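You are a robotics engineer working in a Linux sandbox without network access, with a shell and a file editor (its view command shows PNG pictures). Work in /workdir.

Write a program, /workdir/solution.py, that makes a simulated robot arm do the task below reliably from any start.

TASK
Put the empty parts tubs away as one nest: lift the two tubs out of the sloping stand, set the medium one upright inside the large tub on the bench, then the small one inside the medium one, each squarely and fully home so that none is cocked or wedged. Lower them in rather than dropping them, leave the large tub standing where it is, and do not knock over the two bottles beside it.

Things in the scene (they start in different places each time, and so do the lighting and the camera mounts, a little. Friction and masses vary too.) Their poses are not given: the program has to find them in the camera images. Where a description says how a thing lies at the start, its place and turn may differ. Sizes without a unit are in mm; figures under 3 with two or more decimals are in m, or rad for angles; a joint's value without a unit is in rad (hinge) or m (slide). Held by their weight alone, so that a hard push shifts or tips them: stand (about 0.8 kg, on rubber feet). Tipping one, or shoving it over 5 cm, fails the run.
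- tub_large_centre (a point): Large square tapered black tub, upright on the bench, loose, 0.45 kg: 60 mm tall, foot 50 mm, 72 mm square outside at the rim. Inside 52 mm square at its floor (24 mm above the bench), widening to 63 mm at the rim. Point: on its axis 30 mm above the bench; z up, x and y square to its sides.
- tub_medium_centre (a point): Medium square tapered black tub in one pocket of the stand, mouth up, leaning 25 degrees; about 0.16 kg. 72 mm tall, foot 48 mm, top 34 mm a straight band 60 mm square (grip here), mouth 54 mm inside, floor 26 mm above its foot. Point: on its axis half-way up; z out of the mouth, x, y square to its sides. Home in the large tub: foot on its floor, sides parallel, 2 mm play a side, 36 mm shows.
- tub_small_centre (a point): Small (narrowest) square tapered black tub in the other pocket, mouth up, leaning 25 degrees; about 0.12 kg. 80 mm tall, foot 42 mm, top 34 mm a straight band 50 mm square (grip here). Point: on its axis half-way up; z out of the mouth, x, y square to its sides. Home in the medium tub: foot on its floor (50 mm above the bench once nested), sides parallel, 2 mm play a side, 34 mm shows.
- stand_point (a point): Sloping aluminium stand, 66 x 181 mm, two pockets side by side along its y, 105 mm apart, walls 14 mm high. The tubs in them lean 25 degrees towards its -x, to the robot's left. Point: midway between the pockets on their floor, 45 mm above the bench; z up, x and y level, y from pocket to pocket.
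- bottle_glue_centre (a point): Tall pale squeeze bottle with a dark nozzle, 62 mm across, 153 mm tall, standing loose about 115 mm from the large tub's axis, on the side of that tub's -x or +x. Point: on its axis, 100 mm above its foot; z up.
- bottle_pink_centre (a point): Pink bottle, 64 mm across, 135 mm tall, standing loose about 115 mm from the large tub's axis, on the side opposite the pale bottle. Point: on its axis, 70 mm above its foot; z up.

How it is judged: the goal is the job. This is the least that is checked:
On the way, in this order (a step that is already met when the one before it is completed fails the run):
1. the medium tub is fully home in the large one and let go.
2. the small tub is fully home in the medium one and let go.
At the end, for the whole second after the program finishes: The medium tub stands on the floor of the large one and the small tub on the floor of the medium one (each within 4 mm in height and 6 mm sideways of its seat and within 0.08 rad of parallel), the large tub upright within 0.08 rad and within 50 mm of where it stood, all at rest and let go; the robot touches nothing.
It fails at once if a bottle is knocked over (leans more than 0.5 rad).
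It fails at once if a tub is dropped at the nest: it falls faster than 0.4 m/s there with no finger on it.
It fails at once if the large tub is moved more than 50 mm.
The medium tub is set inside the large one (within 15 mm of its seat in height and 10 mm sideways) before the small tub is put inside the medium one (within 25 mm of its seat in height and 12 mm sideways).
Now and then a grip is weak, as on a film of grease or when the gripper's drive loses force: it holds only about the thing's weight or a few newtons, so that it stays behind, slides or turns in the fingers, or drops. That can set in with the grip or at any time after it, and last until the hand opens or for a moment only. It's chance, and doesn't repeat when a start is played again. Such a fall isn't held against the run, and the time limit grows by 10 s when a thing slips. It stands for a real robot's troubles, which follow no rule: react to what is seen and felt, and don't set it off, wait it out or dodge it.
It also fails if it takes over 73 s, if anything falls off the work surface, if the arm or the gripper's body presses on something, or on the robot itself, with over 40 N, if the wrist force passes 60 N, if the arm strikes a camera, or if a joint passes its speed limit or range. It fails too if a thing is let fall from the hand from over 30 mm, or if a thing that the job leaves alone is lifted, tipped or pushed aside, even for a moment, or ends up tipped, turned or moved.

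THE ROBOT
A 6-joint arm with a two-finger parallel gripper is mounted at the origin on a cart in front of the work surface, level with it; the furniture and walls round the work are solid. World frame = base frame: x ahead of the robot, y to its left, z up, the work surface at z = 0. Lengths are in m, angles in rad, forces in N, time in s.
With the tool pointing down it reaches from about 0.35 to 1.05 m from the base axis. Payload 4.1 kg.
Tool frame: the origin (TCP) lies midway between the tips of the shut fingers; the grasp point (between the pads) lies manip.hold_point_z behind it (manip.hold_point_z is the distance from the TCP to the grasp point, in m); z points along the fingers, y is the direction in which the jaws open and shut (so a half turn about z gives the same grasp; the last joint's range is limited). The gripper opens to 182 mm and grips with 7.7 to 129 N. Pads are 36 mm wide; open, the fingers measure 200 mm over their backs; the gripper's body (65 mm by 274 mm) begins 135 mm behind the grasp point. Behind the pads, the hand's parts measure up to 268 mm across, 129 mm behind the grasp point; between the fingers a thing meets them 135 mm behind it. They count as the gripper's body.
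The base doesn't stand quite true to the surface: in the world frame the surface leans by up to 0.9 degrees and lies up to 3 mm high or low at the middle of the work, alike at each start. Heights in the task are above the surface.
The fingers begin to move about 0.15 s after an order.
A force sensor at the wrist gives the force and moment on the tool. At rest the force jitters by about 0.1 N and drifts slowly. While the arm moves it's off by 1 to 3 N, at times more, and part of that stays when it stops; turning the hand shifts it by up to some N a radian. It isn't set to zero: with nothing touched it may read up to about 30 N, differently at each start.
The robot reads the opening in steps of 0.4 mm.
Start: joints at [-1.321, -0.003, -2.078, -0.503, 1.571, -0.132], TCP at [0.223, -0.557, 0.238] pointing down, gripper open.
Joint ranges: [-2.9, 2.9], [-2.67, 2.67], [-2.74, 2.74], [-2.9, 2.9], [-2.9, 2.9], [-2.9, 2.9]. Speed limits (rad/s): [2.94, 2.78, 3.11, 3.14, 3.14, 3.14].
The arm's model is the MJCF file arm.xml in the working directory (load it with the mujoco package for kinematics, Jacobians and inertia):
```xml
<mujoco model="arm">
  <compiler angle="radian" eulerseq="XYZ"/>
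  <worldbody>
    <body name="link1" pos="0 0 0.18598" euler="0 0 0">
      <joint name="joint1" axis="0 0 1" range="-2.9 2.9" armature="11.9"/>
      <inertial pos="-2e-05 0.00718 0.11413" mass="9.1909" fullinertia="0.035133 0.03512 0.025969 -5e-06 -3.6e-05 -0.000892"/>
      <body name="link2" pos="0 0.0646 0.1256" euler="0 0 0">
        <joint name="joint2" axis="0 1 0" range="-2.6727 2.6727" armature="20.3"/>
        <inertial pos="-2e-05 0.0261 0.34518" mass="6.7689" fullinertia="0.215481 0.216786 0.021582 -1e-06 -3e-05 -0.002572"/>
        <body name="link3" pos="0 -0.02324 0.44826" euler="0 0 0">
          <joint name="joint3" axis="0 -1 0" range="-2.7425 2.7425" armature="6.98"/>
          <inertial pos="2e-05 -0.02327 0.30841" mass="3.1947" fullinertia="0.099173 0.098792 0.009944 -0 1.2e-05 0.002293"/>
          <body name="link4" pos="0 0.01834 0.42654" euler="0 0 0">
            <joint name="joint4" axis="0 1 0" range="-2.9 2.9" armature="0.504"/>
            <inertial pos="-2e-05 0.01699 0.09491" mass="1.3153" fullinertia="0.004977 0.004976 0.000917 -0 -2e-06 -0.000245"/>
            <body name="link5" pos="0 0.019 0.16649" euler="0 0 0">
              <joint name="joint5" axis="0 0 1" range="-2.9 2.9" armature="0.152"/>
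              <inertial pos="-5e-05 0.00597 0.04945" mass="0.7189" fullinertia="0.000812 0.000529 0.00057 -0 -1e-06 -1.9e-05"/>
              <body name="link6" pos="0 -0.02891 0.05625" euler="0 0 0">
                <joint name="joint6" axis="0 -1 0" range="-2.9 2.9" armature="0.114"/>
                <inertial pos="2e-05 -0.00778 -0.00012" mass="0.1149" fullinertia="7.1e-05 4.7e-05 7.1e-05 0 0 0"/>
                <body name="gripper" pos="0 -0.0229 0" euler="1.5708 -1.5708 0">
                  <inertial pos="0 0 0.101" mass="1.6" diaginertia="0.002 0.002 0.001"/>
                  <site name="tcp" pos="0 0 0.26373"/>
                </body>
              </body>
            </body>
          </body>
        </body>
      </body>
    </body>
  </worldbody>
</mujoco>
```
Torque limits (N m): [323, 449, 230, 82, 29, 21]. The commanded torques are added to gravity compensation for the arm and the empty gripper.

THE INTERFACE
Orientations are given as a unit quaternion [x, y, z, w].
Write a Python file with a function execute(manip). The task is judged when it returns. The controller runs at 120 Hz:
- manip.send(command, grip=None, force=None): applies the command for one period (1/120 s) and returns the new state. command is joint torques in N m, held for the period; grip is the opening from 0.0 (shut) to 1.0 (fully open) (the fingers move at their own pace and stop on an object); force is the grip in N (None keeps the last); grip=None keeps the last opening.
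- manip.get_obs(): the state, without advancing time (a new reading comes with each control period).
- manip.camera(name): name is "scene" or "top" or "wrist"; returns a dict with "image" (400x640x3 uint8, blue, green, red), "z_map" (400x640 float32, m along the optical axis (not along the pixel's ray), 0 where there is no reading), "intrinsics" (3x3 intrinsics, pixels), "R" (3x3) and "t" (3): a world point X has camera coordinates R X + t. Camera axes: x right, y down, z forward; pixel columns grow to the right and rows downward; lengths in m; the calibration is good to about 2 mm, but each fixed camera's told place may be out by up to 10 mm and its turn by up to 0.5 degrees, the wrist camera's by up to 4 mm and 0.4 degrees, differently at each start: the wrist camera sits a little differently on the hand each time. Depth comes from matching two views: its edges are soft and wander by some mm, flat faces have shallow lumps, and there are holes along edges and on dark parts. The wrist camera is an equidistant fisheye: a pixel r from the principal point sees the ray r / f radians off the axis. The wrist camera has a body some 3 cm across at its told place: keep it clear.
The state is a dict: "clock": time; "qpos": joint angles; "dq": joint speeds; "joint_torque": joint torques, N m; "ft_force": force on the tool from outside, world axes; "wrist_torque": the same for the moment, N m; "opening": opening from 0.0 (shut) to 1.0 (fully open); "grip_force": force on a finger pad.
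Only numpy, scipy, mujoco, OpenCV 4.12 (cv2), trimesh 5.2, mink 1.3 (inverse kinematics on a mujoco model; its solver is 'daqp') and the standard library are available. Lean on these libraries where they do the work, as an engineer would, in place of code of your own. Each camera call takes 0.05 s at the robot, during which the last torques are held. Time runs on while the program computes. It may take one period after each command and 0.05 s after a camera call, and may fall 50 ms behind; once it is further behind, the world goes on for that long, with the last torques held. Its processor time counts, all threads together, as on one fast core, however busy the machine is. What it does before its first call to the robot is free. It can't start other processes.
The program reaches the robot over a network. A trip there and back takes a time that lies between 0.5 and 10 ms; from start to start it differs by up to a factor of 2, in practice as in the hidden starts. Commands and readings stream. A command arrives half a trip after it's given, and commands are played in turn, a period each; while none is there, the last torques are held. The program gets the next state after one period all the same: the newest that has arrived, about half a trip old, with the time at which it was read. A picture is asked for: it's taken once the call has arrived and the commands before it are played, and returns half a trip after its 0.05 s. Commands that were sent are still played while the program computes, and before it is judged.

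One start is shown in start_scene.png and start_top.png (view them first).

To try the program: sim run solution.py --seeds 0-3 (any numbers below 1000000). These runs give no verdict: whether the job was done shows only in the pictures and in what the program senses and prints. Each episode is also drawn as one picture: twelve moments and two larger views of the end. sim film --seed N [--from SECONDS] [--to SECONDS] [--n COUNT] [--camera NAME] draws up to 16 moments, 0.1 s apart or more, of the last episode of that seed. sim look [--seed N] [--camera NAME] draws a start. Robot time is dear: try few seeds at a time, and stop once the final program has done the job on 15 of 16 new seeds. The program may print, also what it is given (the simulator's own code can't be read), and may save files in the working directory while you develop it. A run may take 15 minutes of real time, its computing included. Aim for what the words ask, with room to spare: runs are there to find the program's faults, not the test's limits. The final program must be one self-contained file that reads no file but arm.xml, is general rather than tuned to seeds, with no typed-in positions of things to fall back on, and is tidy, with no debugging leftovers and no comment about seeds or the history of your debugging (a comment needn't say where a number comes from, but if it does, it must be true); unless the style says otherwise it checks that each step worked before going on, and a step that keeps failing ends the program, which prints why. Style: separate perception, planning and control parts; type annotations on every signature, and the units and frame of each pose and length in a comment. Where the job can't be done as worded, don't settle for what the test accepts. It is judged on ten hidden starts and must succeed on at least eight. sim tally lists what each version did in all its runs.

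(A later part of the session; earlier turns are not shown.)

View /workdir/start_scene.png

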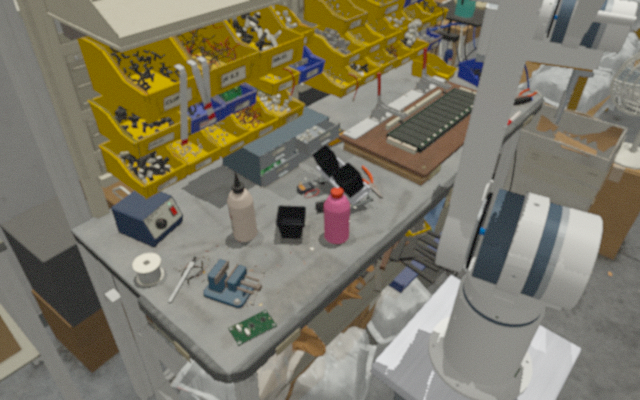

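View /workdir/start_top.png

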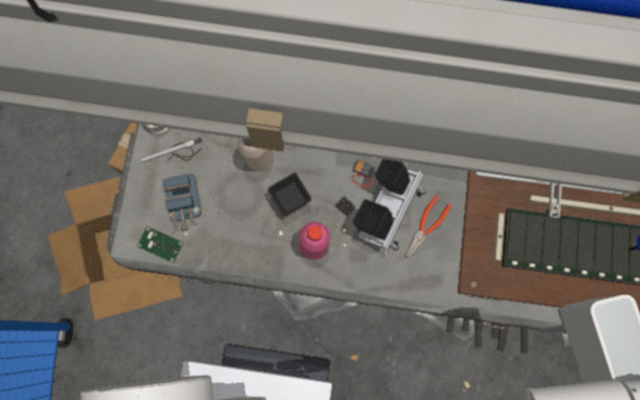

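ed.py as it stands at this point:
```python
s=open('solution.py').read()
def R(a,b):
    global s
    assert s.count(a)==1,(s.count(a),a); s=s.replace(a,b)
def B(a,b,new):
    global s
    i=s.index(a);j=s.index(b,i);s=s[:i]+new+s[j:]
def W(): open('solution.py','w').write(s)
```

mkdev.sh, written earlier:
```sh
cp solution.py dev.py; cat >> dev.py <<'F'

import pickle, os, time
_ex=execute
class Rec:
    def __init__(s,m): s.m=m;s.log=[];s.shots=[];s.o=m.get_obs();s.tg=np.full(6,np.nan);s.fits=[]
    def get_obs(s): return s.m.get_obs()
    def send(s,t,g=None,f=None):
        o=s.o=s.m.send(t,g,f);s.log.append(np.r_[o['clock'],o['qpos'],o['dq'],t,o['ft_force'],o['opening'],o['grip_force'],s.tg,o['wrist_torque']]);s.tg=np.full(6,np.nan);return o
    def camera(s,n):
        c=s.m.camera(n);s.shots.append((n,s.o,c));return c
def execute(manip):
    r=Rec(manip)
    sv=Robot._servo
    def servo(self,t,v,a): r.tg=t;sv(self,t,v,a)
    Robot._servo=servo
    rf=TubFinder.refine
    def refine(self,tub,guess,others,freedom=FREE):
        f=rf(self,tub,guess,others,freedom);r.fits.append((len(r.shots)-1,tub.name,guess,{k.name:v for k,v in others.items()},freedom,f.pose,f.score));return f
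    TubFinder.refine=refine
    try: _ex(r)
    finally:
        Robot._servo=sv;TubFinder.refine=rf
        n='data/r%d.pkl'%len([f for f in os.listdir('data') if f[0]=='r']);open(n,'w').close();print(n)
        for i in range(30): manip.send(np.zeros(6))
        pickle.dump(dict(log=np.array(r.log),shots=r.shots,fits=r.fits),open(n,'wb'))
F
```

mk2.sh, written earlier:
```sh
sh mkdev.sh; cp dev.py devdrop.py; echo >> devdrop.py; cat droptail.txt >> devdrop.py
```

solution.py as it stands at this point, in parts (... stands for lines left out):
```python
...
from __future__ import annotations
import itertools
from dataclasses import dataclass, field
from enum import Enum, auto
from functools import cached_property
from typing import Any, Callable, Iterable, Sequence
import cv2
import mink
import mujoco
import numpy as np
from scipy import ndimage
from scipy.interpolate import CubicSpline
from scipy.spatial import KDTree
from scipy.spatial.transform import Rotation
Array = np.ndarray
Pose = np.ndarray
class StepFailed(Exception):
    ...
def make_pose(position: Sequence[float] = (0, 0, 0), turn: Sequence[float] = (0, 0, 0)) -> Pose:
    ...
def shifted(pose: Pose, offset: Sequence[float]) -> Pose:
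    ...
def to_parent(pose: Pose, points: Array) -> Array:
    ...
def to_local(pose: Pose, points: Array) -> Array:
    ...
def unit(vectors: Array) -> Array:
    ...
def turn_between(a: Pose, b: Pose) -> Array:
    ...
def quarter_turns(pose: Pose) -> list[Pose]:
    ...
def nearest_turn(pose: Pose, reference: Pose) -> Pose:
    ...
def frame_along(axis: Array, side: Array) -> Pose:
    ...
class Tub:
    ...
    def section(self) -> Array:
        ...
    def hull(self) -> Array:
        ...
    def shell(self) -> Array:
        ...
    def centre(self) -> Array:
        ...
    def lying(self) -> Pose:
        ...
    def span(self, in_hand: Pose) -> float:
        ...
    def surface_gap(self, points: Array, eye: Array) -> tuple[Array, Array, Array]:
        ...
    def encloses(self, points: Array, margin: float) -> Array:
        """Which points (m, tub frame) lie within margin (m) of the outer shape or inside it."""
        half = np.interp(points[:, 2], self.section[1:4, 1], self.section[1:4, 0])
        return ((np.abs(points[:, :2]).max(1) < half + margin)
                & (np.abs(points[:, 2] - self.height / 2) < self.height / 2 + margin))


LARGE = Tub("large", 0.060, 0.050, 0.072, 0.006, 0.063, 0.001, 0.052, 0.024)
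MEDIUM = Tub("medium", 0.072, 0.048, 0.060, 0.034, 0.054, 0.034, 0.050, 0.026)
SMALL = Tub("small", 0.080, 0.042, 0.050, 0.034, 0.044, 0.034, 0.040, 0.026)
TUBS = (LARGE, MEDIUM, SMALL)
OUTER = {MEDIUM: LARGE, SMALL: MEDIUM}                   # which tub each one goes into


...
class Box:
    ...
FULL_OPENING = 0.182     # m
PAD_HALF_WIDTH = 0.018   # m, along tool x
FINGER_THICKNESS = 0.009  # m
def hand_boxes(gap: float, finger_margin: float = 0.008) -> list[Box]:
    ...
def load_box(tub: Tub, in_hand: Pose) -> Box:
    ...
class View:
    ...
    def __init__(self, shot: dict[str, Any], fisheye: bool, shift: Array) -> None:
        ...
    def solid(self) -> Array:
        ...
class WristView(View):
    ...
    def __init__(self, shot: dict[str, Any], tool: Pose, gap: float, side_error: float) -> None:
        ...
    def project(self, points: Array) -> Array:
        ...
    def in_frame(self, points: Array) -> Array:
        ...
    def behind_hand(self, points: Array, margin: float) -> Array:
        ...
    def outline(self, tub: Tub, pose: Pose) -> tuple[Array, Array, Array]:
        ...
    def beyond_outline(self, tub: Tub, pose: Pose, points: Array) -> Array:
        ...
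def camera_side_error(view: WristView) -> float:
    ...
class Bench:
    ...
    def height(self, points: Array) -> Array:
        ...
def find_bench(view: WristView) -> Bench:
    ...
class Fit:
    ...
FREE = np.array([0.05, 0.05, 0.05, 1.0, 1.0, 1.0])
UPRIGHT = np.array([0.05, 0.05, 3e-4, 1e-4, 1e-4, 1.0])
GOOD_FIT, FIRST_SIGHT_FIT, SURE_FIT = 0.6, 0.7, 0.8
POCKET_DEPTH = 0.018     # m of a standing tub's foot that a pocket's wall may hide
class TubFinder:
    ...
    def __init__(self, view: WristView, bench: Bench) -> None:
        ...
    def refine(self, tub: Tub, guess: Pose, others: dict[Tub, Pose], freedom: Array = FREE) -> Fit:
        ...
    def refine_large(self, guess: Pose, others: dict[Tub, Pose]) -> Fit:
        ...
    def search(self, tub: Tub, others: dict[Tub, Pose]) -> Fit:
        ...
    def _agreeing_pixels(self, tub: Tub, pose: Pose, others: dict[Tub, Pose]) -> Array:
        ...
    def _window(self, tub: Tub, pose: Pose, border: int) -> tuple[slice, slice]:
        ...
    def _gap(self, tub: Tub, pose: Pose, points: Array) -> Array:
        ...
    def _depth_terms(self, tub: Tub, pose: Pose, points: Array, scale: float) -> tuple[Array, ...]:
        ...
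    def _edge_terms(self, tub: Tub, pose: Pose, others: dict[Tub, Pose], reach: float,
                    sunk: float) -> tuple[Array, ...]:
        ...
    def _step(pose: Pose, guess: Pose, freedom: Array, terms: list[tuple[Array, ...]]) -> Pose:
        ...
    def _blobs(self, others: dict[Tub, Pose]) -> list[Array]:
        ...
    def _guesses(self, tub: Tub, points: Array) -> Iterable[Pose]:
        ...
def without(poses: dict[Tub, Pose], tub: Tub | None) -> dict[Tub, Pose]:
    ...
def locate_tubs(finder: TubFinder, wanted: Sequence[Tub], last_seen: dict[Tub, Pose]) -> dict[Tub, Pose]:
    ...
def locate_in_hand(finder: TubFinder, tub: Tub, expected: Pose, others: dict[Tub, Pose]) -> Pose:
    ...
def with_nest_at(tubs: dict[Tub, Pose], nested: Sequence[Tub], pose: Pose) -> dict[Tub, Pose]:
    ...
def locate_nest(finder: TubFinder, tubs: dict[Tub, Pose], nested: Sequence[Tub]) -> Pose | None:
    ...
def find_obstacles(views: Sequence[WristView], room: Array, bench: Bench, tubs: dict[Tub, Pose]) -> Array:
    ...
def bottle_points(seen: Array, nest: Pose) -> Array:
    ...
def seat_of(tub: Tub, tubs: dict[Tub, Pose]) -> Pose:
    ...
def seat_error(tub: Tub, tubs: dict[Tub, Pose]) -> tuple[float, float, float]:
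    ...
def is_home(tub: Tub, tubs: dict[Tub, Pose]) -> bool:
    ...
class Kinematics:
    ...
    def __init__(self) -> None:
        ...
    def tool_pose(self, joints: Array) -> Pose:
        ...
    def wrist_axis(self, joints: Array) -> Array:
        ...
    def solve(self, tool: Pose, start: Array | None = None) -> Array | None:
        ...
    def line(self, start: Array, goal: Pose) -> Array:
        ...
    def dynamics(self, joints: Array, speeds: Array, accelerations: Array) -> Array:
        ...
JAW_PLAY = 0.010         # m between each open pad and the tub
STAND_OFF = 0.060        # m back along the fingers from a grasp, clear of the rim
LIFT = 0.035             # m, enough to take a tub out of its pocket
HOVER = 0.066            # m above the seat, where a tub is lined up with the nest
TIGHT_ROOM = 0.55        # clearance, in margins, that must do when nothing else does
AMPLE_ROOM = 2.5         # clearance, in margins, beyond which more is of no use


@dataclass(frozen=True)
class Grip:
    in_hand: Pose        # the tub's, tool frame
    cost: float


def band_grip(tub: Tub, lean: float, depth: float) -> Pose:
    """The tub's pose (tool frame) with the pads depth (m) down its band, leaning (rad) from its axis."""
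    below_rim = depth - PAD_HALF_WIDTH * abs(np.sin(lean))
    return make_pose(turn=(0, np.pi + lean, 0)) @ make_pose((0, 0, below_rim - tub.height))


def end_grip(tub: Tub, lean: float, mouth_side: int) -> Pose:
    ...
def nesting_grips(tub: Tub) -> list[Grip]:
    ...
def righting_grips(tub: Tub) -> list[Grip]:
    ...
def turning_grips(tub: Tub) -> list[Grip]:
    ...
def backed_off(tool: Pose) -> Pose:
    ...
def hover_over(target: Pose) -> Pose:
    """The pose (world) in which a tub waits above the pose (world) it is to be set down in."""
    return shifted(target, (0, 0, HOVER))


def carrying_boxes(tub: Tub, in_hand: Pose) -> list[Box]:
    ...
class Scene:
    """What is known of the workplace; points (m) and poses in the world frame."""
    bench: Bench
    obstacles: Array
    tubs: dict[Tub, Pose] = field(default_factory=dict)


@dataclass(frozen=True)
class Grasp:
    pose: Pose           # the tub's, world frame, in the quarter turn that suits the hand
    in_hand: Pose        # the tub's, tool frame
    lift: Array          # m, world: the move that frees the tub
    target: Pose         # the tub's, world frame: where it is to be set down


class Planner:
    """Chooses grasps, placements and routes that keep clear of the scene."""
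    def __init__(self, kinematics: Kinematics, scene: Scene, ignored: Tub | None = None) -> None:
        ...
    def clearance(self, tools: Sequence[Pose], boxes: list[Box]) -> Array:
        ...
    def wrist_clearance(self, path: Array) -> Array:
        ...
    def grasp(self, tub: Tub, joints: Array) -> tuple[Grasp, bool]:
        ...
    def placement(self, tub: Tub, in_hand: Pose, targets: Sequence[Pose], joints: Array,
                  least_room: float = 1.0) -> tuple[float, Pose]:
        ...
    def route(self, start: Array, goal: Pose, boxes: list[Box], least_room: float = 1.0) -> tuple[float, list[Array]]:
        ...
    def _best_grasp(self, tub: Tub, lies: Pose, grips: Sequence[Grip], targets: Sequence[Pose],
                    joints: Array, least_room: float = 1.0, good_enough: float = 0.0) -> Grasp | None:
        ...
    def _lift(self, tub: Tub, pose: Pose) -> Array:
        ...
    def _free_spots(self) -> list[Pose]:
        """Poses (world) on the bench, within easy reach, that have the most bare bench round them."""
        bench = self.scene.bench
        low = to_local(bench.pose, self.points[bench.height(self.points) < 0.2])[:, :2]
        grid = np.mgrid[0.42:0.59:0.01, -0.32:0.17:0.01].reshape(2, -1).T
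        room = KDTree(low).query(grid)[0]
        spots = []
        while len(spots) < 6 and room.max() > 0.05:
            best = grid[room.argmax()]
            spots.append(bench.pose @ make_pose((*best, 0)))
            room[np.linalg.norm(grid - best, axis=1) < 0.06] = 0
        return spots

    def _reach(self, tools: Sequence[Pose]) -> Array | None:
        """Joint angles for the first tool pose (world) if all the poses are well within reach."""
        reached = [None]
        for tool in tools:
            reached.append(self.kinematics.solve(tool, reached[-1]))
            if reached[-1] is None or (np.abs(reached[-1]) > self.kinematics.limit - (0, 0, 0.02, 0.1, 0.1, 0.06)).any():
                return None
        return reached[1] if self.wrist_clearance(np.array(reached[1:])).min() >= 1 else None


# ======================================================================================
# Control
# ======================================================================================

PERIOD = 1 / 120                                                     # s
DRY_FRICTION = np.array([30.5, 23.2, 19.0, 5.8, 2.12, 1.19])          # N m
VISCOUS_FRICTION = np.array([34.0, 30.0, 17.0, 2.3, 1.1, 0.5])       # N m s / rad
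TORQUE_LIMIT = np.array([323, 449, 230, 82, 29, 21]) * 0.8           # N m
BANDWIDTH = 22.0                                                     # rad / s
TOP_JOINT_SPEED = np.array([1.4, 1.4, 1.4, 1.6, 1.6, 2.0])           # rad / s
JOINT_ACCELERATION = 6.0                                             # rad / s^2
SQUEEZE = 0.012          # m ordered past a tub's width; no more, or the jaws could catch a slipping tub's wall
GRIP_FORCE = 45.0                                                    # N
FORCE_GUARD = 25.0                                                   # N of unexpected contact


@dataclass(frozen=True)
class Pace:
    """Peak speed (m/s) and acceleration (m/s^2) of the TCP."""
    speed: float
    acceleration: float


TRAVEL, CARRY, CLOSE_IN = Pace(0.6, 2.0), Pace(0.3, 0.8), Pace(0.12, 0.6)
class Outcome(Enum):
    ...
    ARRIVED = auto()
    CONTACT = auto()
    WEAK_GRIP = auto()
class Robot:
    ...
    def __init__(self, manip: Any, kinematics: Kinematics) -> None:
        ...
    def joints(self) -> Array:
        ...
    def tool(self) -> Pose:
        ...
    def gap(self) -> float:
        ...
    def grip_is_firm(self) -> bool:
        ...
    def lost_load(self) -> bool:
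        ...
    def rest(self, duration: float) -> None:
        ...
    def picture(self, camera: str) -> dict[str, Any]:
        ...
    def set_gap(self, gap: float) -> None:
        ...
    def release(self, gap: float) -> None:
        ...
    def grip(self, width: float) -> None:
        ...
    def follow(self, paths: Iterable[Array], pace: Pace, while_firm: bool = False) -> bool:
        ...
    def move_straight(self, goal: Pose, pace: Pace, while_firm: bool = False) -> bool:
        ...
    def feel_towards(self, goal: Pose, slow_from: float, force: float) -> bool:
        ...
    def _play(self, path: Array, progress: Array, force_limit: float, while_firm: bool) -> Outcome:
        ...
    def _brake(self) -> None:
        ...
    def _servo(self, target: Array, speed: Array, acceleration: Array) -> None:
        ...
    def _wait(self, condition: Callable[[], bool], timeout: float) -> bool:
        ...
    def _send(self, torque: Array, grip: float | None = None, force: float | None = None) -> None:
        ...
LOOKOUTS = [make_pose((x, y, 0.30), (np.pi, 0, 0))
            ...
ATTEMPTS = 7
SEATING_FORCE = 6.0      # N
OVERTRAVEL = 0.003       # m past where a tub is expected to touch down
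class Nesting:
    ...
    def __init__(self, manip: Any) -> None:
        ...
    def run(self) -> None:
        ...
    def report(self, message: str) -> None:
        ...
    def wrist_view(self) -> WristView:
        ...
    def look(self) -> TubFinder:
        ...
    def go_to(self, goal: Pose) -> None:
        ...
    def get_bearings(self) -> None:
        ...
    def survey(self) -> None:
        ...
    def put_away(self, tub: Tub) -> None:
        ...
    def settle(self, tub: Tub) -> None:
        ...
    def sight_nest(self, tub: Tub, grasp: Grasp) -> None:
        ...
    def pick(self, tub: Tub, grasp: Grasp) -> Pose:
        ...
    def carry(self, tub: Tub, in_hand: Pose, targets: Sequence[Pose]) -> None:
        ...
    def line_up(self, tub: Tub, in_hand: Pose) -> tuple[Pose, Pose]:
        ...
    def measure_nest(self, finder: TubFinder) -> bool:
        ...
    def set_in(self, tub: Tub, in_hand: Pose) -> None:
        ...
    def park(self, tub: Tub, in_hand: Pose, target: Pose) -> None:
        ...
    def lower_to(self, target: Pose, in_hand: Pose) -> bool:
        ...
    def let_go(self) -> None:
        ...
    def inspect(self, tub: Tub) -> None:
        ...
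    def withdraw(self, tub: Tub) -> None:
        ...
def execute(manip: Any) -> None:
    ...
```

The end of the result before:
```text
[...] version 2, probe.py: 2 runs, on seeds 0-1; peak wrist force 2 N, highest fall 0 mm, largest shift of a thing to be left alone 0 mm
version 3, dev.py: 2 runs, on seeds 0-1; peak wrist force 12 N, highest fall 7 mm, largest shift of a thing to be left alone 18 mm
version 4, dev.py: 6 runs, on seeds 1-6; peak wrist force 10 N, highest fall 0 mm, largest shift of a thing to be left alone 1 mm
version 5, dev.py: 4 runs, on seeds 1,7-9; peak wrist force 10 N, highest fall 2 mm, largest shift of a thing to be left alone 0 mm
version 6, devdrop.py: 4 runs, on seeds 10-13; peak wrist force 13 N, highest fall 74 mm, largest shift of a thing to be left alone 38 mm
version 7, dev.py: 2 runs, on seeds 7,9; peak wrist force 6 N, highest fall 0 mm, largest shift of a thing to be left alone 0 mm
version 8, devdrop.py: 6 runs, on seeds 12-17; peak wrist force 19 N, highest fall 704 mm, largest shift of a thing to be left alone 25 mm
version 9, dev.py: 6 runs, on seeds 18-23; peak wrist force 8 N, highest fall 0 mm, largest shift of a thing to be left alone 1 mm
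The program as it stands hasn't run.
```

```bash
cd /workdir && sed -n 326,458p solution.py; awk 'length>120{print FILENAME": "FNR": "length}' solution.py; cat mkdev.sh droptail.txt; ls
```

```text
    keep = np.ones(len(points), bool)
    for tolerance in (0.006, 0.003, 0.002, 0.002):
        plane = np.linalg.lstsq(design[keep], points[keep, 2], rcond=None)[0]
        keep = np.abs(design @ plane - points[:, 2]) < tolerance
    pose = frame_along(np.array([-plane[0], -plane[1], 1]), np.array([1.0, 0, 0]))
    return Bench(shifted(pose, (0, 0, plane[2])), float(np.percentile(values[keep], 60)))


@dataclass(frozen=True)
class Fit:
    pose: Pose           # the tub's, world frame
    score: float         # share of the depth pixels and outline that agree with it
    pinned: bool         # whether edges were found in two directions, so that it cannot slide


# How far a fit may stray from its guess: x, y, z (m), then turns about them (rad); tub frame.
FREE = np.array([0.05, 0.05, 0.05, 1.0, 1.0, 1.0])
UPRIGHT = np.array([0.05, 0.05, 3e-4, 1e-4, 1e-4, 1.0])
GOOD_FIT, FIRST_SIGHT_FIT, SURE_FIT = 0.6, 0.7, 0.8
POCKET_DEPTH = 0.018     # m of a standing tub's foot that a pocket's wall may hide


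class TubFinder:
    """Fits the tubs' shapes to the depth of dark pixels and to dark-to-light edges."""

    def __init__(self, view: WristView, bench: Bench) -> None:
        self.view, self.bench = view, bench
        self.edge_level = 0.45 * bench.brightness
        height = bench.height(view.points)
        self.raised = view.valid & (height > 0.010) & (height < 0.35)
        dark = ((view.value < 0.52 * bench.brightness) & (self.raised | ~view.valid)).astype(np.uint8)
        borders = cv2.findContours(dark, cv2.RETR_EXTERNAL, cv2.CHAIN_APPROX_SIMPLE)[0]
        self.dark = cv2.drawContours(dark, borders, -1, 1, cv2.FILLED) > 0   # filled: floors can glare

    def refine(self, tub: Tub, guess: Pose, others: dict[Tub, Pose], freedom: Array = FREE) -> Fit:
        """Best pose near guess, given where the other tubs are (all poses world)."""
        window = self._window(tub, guess, 16)
        raised = self.raised[window]
        points = self.view.points[window][raised]
        points = points[(self.dark[window][raised] | (self.view.beyond_outline(tub, guess, points) < -0.003))
                        & (np.linalg.norm(points - to_parent(guess, tub.centre), axis=1) < 0.08)
                        & ~self.view.behind_hand(points, 0.003)]
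        points = points[::1 + len(points) // 1000]
        sunk = POCKET_DEPTH if freedom is FREE and guess[2, 2] > 0.8 else -np.inf
        points = points[to_local(guess, points)[:, 2] > sunk]
        own = self._gap(tub, guess, points)
        for other, pose in others.items():
            own[self._gap(other, pose, points) < np.minimum(own, 0.006)] = np.inf
        points = points[np.isfinite(own)]
        pose = guess
        for scale in (0.006, 0.004, 0.003):
            pose = self._step(pose, guess, freedom, [self._depth_terms(tub, pose, points, scale)])
        for reach in (0.007, 0.006, 0.005, 0.004, 0.003, 0.003, 0.003):
            edges = self._edge_terms(tub, pose, others, reach, sunk)
            pose = self._step(pose, guess, freedom, [self._depth_terms(tub, pose, points, 0.002), edges])
        _, normals, offsets, weights = self._edge_terms(tub, pose, others, 0.003, sunk)
        on_edge = (weights > 0) & (np.abs(offsets) < 0.0012)
        agreeing = self._agreeing_pixels(tub, pose, others)
        depth_votes = min(len(agreeing) / 2, 80)
        votes = depth_votes * agreeing.sum() / max(len(agreeing), 1) + on_edge.sum()
        pinned = np.linalg.eigvalsh(normals[on_edge].T @ normals[on_edge])[1] > 6
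        return Fit(pose, float(votes / max(depth_votes + len(on_edge), 40)), bool(pinned))

    def refine_large(self, guess: Pose, others: dict[Tub, Pose]) -> Fit:
        """As refine, for the large tub: it stands on the bench, at the height this picture shows."""
        points = self.view.points[self.view.valid][::11]
        height = self.bench.height(points)
        around = (np.abs(height) < 0.007) & (np.linalg.norm(points - guess[:3, 3], axis=1) < 0.12)
        level = np.median(height[around]) if around.sum() > 50 else 0.0
        normal = self.bench.pose[:3, 2]
        foot = guess[:3, 3] + (level - self.bench.height(guess[:3, 3])) * normal
        return self.refine(LARGE, shifted(frame_along(normal, guess[:3, 0]), foot), others, UPRIGHT)

    def search(self, tub: Tub, others: dict[Tub, Pose]) -> Fit:
        """Best pose (world) of the tub, lying any way up, among the dark things not yet known."""
        best = Fit(np.eye(4), 0.0, False)
        for points in self._blobs(others):
            rough = []
            for guess in self._guesses(tub, points):
                pose = guess
                for scale in (0.012, 0.008, 0.005, 0.004, 0.003):
                    pose = self._step(pose, guess, FREE, [self._depth_terms(tub, pose, points, scale)])
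                rough.append((np.minimum(self._gap(tub, pose, points), 0.006).mean(), pose))
            for misfit, pose in sorted(rough, key=lambda entry: entry[0])[:3]:
                if misfit < 0.004 and self.view.in_frame(to_parent(pose, tub.centre)):
                    fit = self.refine(tub, pose, others)
                    if fit.pinned and fit.score > best.score:
                        best = fit
        return best

    def _agreeing_pixels(self, tub: Tub, pose: Pose, others: dict[Tub, Pose]) -> Array:
        """For each depth pixel that should show the tub at pose (world), whether it does."""
        view = self.view
        window = self._window(tub, pose, 0)
        points = view.points[window][view.valid[window]]
        judged = (view.beyond_outline(tub, pose, points) < -0.002) & ~view.behind_hand(points, 0.004)
        for other, other_pose in others.items():
            middles = to_parent(other_pose, other.centre), to_parent(pose, tub.centre)
            if np.linalg.norm(middles[0] - view.eye) < np.linalg.norm(middles[1] - view.eye):
                judged &= view.beyond_outline(other, other_pose, points) > 0.003
        return self._gap(tub, pose, points[judged]) < 0.003

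    def _window(self, tub: Tub, pose: Pose, border: int) -> tuple[slice, slice]:
        """Every other row and column of the picture round a tub at pose (world); border in pixels."""
        pixels = self.view.project(to_parent(pose, tub.hull))
        (left, top), (right, bottom) = np.maximum([pixels.min(0) - border, pixels.max(0) + border], 0).astype(int)
        return np.s_[top:bottom:2, left:right:2]

    def _gap(self, tub: Tub, pose: Pose, points: Array) -> Array:
        """Distance (m) of points (m, world) from the visible faces of a tub at pose (world)."""
        return tub.surface_gap(to_local(pose, points), to_local(pose, self.view.eye))[0]

    def _depth_terms(self, tub: Tub, pose: Pose, points: Array, scale: float) -> tuple[Array, ...]:
        """Places (m), normals (tub frame), offsets (m) and weights that pull faces onto points."""
        local = to_local(pose, points)
        distance, offsets, normals = tub.surface_gap(local, to_local(pose, self.view.eye))
        return local, normals, offsets, 1 / (0.002 * (1 + (distance / scale) ** 2)) ** 2

    def _edge_terms(self, tub: Tub, pose: Pose, others: dict[Tub, Pose], reach: float,
                    sunk: float) -> tuple[Array, ...]:
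        """As _depth_terms, but pulling the outline above height sunk (m) onto edges up to reach (m) away."""
        view = self.view
        start, end, normals = view.outline(tub, pose)
        counts = (np.linalg.norm(end - start, axis=1) / 0.002).astype(int)
        counts[counts < 3] = 0
        edge = np.repeat(np.arange(len(counts)), counts)
        share = np.concatenate([(np.arange(n) + 0.5) / max(n, 1) for n in counts])
        places, normals = start[edge] + share[:, None] * (end - start)[edge], normals[edge]
        seen = view.in_frame(places) & ~view.behind_hand(places, 0.004) & (to_local(pose, places)[:, 2] > sunk)
        for other, other_pose in others.items():
            seen &= view.beyond_outline(other, other_pose, places) > 0.002
        places, normals = places[seen], normals[seen]
        if not len(places):
solution.py: 960: 121
cp solution.py dev.py; cat >> dev.py <<'F'

import pickle, os, time
_ex=execute
class Rec:
    def __init__(s,m): s.m=m;s.log=[];s.shots=[];s.o=m.get_obs();s.tg=np.full(6,np.nan);s.fits=[]
    def get_obs(s): return s.m.get_obs()
    def send(s,t,g=None,f=None):
        o=s.o=s.m.send(t,g,f);s.log.append(np.r_[o['clock'],o['qpos'],o['dq'],t,o['ft_force'],o['opening'],o['grip_force'],s.tg,o['wrist_torque']]);s.tg=np.full(6,np.nan);return o
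    def camera(s,n):
        c=s.m.camera(n);s.shots.append((n,s.o,c));return c
def execute(manip):
    r=Rec(manip)
    sv=Robot._servo
    def servo(self,t,v,a): r.tg=t;sv(self,t,v,a)
    Robot._servo=servo
    rf=TubFinder.refine
    def refine(self,tub,guess,others,freedom=FREE):
        f=rf(self,tub,guess,others,freedom);r.fits.append((len(r.shots)-1,tub.name,guess,{k.name:v for k,v in others.items()},freedom,f.pose,f.score));return f
    TubFinder.refine=refine
    try: _ex(r)
    finally:
        Robot._servo=sv;TubFinder.refine=rf
        n='data/r%d.pkl'%len([f for f in os.listdir('data') if f[0]=='r']);open(n,'w').close();print(n)
        try: [manip.send(np.zeros(6)) for i in range(30)]
        except BaseException: pass
        pickle.dump(dict(log=np.array(r.log),shots=r.shots,fits=r.fits),open(n,'wb'))
F

_ex2=execute
def execute(manip):
    rng=np.random.default_rng(int(abs(manip.get_obs()['ft_force'][0])*10));st=dict(which=[MEDIUM,SMALL][rng.integers(2)],share=rng.uniform(.15,.95),armed=False,n=0)
    car=Nesting.carry;snd=Robot._send
    def carry(self,tub,*a,**k):
        if tub is st['which'] and not st['armed']:
            st.update(armed=True,a=self.robot.tool[:2,3],b=self.scene.tubs[LARGE][:2,3])
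        return car(self,tub,*a,**k)
    def _send(self,t,grip=None,force=None):
        if st['armed'] and st['n']<30 and (st['n'] or np.linalg.norm(self.tool[:2,3]-st['a'])>st['share']*(np.linalg.norm(st['b']-st['a'])-.04)):
            st['n']+=1
            if st['n']==1: grip=(st['which'].top+.003)/FULL_OPENING;print('DROP',st['which'].name,round(self.state['clock'],1),self.tool[:3,3])
            if st['n']==30: grip=0.
        snd(self,t,grip,force)
    Nesting.carry=carry;Robot._send=_send
    try:_ex2(manip)
    finally: Nesting.carry=car;Robot._send=snd
a.png
a_r10.png
a_r15.png
an.py
arm.xml
b.png
c.png
d.png
data
dev.py
devdrop.py
droptail.txt
ed.py
grab.py
l.txt
mk2.sh
mkdev.sh
o1
o2
o3
o4
pics
probe.py
prof
r14.png
r15.png
solution.py
start_scene.png
start_top.png
t1.py
t10.py
t11.py
t12.py
t13.py
t14.py
t2.py
t3.py
t4.py
t5.py
t5b.py
t5c.py
t5d.py
t6.py
t7.py
t8.py
t9.py
util.py
```

```bash
cd /workdir && cat > e.py <<'F'
from ed import *
R('''        reached = [None]
        for tool in tools:
            reached.append(self.kinematics.solve(tool, reached[-1]))
            if reached[-1] is None or (np.abs(reached[-1]) > self.kinematics.limit - (0, 0, 0.02, 0.1, 0.1, 0.06)).any():
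''','''        limit = self.kinematics.limit - (0, 0, 0.02, 0.1, 0.1, 0.06)     # rad, leaving room for corrections
        reached = [None]
        for tool in tools:
            reached.append(self.kinematics.solve(tool, reached[-1]))
            if reached[-1] is None or (np.abs(reached[-1]) > limit).any():
''')
R('2.12, 1.19])          # N m','2.12, 1.19])         # N m')
R('''SQUEEZE = 0.012          # m ordered past a tub's width; no more, or the jaws could catch a slipping tub's wall
GRIP_FORCE = 45.0                                                    # N
FORCE_GUARD = 25.0                                                   # N of unexpected contact
''','''GRIP_FORCE = 45.0                                                    # N
FORCE_GUARD = 25.0                                                   # N of unexpected contact
# How far (m) past a tub's width the jaws are ordered; any more and they could catch a slipping tub's wall.
SQUEEZE = 0.012
''')
R('''    """The pose (world) in which a tub waits above the pose (world) it is to be set down in."""''',
'''    """The pose (world) in which a tub, or the tool, waits above its target (world) before going down."""''')
R('''class Grip:
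    in_hand: Pose        # the tub's, tool frame
    cost: float
''','''class Grip:
    """One way of holding a tub."""
    in_hand: Pose        # the tub's, tool frame
    cost: float          # the lower the better
''')
R('''class Fit:
''','''class Fit:
    """A tub's shape matched to one picture."""
''')
R('''class Grasp:
''','''class Grasp:
    """A plan for picking a tub up and setting it down."""
''')
R('''0.01].reshape(2, -1).T
''','''0.01].reshape(2, -1).T    # m, bench frame
''')
R('''LARGE = Tub("large"''','''# The sizes that the job leaves out (straight parts, the insides of the two smaller tubs) are estimates.
LARGE = Tub("large"''')
W()
F
python e.py && python - <<'F'
import ast
src=open('/workdir/solution.py').read();t=ast.parse(src)
for n in ast.walk(t):
    if isinstance(n,ast.FunctionDef):
        if n.returns is None or any(a.annotation is None and a.arg!='self' for a in n.args.args): print('unannot',n.name)
import re,collections
names=[n.name for n in ast.walk(t) if isinstance(n,(ast.FunctionDef,ast.ClassDef))]+[x.id for n in t.body if isinstance(n,ast.Assign) for tt in n.targets for x in ast.walk(tt) if isinstance(x,ast.Name)]+[a.asname or a.name for n in t.body if isinstance(n,(ast.Import,ast.ImportFrom)) for a in n.names]
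for n in names:
    if len(re.findall(r'\b'+n+r'\b',src))<2: print('unused',n)
print(max(map(len,src.splitlines())), re.findall(r'(?i).*(?:seed|debug).*',src))
F
sh mk2.sh; sim run solution.py --seeds 100-103
```

```text
unused execute
unused annotations
118 []
seed 100: ran (27.54 s, 1.68 s of it while the program computed)
  peaks (forces smoothed over 0.04 s; joint_speed as a share of its limit): {'wrist_N': 6.19, 'joint_speed': 0.64}
  printed:
     14.2 s  the medium tub is home: +0.2 mm in height, 1.9 mm sideways, 0.024 rad off parallel
     26.2 s  the small tub is home: +0.4 mm in height, 0.9 mm sideways, 0.014 rad off parallel
seed 101: ran (30.48 s, 1.57 s of it while the program computed)
  peaks (forces smoothed over 0.04 s; joint_speed as a share of its limit): {'wrist_N': 16.11, 'joint_speed': 0.64}
  printed:
     16.1 s  the medium tub is home: +0.2 mm in height, 0.7 mm sideways, 0.009 rad off parallel
     29.1 s  the small tub is home: +0.3 mm in height, 1.7 mm sideways, 0.029 rad off parallel
seed 102: ran (26.52 s, 1.24 s of it while the program computed)
  peaks (forces smoothed over 0.04 s; joint_speed as a share of its limit): {'wrist_N': 7.26, 'joint_speed': 0.64}
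  printed:
     14.9 s  the medium tub is home: +0.3 mm in height, 1.3 mm sideways, 0.010 rad off parallel
     25.1 s  the small tub is home: +0.1 mm in height, 1.0 mm sideways, 0.015 rad off parallel
seed 103: ran (35.29 s, 1.62 s of it while the program computed)
  peaks (forces smoothed over 0.04 s; joint_speed as a share of its limit): {'wrist_N': 5.68, 'joint_speed': 0.64}
  printed:
      8.1 s  the grip on the medium tub is weak; putting it back to grip it anew
     11.7 s  the grip on the medium tub is weak; putting it back to grip it anew
     22.2 s  the medium tub is home: +0.0 mm in height, 0.8 mm sideways, 0.008 rad off parallel
     33.9 s  the small tub is home: +0.0 mm in height, 1.1 mm sideways, 0.011 rad off parallel
seed 100 drawn, picture: /workdir/pics/film_37_100.png
seed 101 drawn, picture: /workdir/pics/film_37_101.png
seed 102 drawn, picture: /workdir/pics/film_37_102.png
seed 103 drawn, picture: /workdir/pics/film_37_103.png
4 run
```

View /workdir/pics/film_37_101.png

View /workdir/pics/film_37_103.png

```bash
cd /workdir && sim tally | tail -2
```

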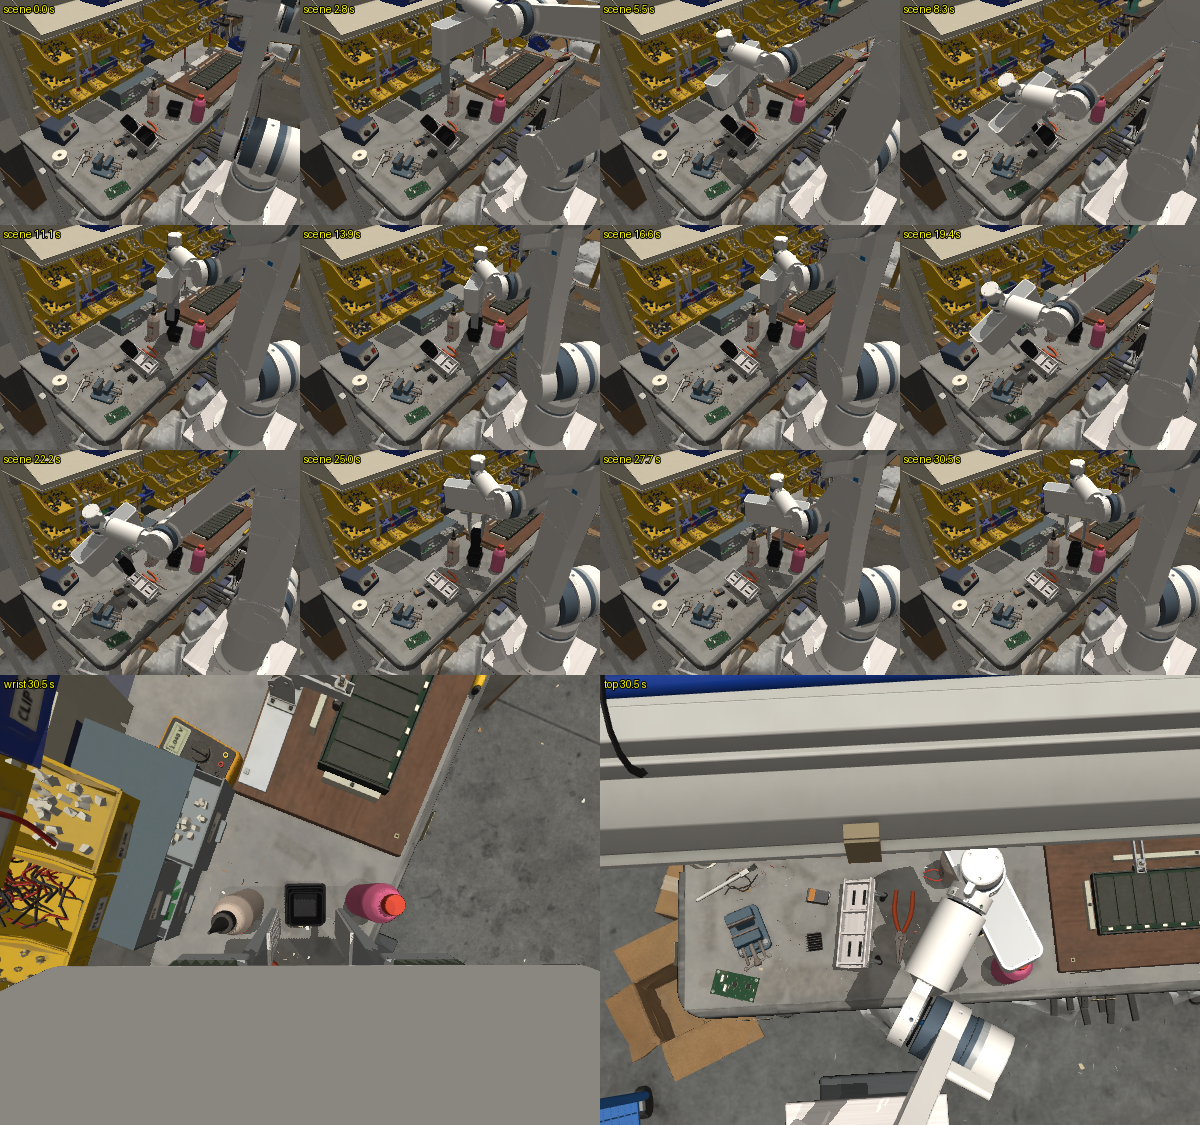

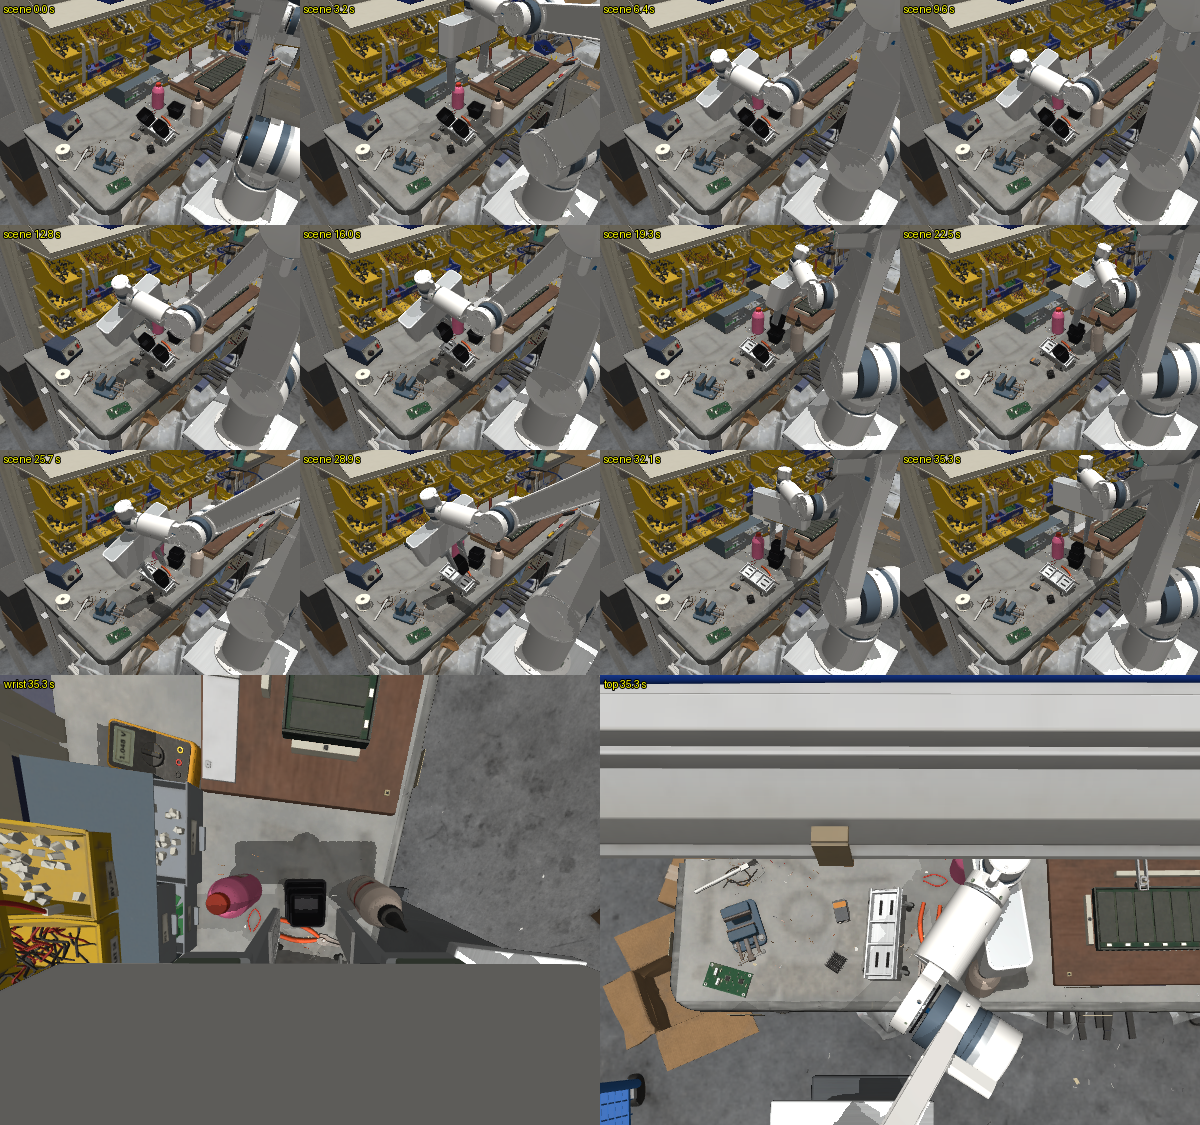

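```text
version 9, dev.py: 6 runs, on seeds 18-23; peak wrist force 8 N, highest fall 0 mm, largest shift of a thing to be left alone 1 mm
version 10, solution.py as it stands: 4 runs, on seeds 100-103; peak wrist force 16 N, highest fall 0 mm, largest shift of a thing to be left alone 0 mm
```

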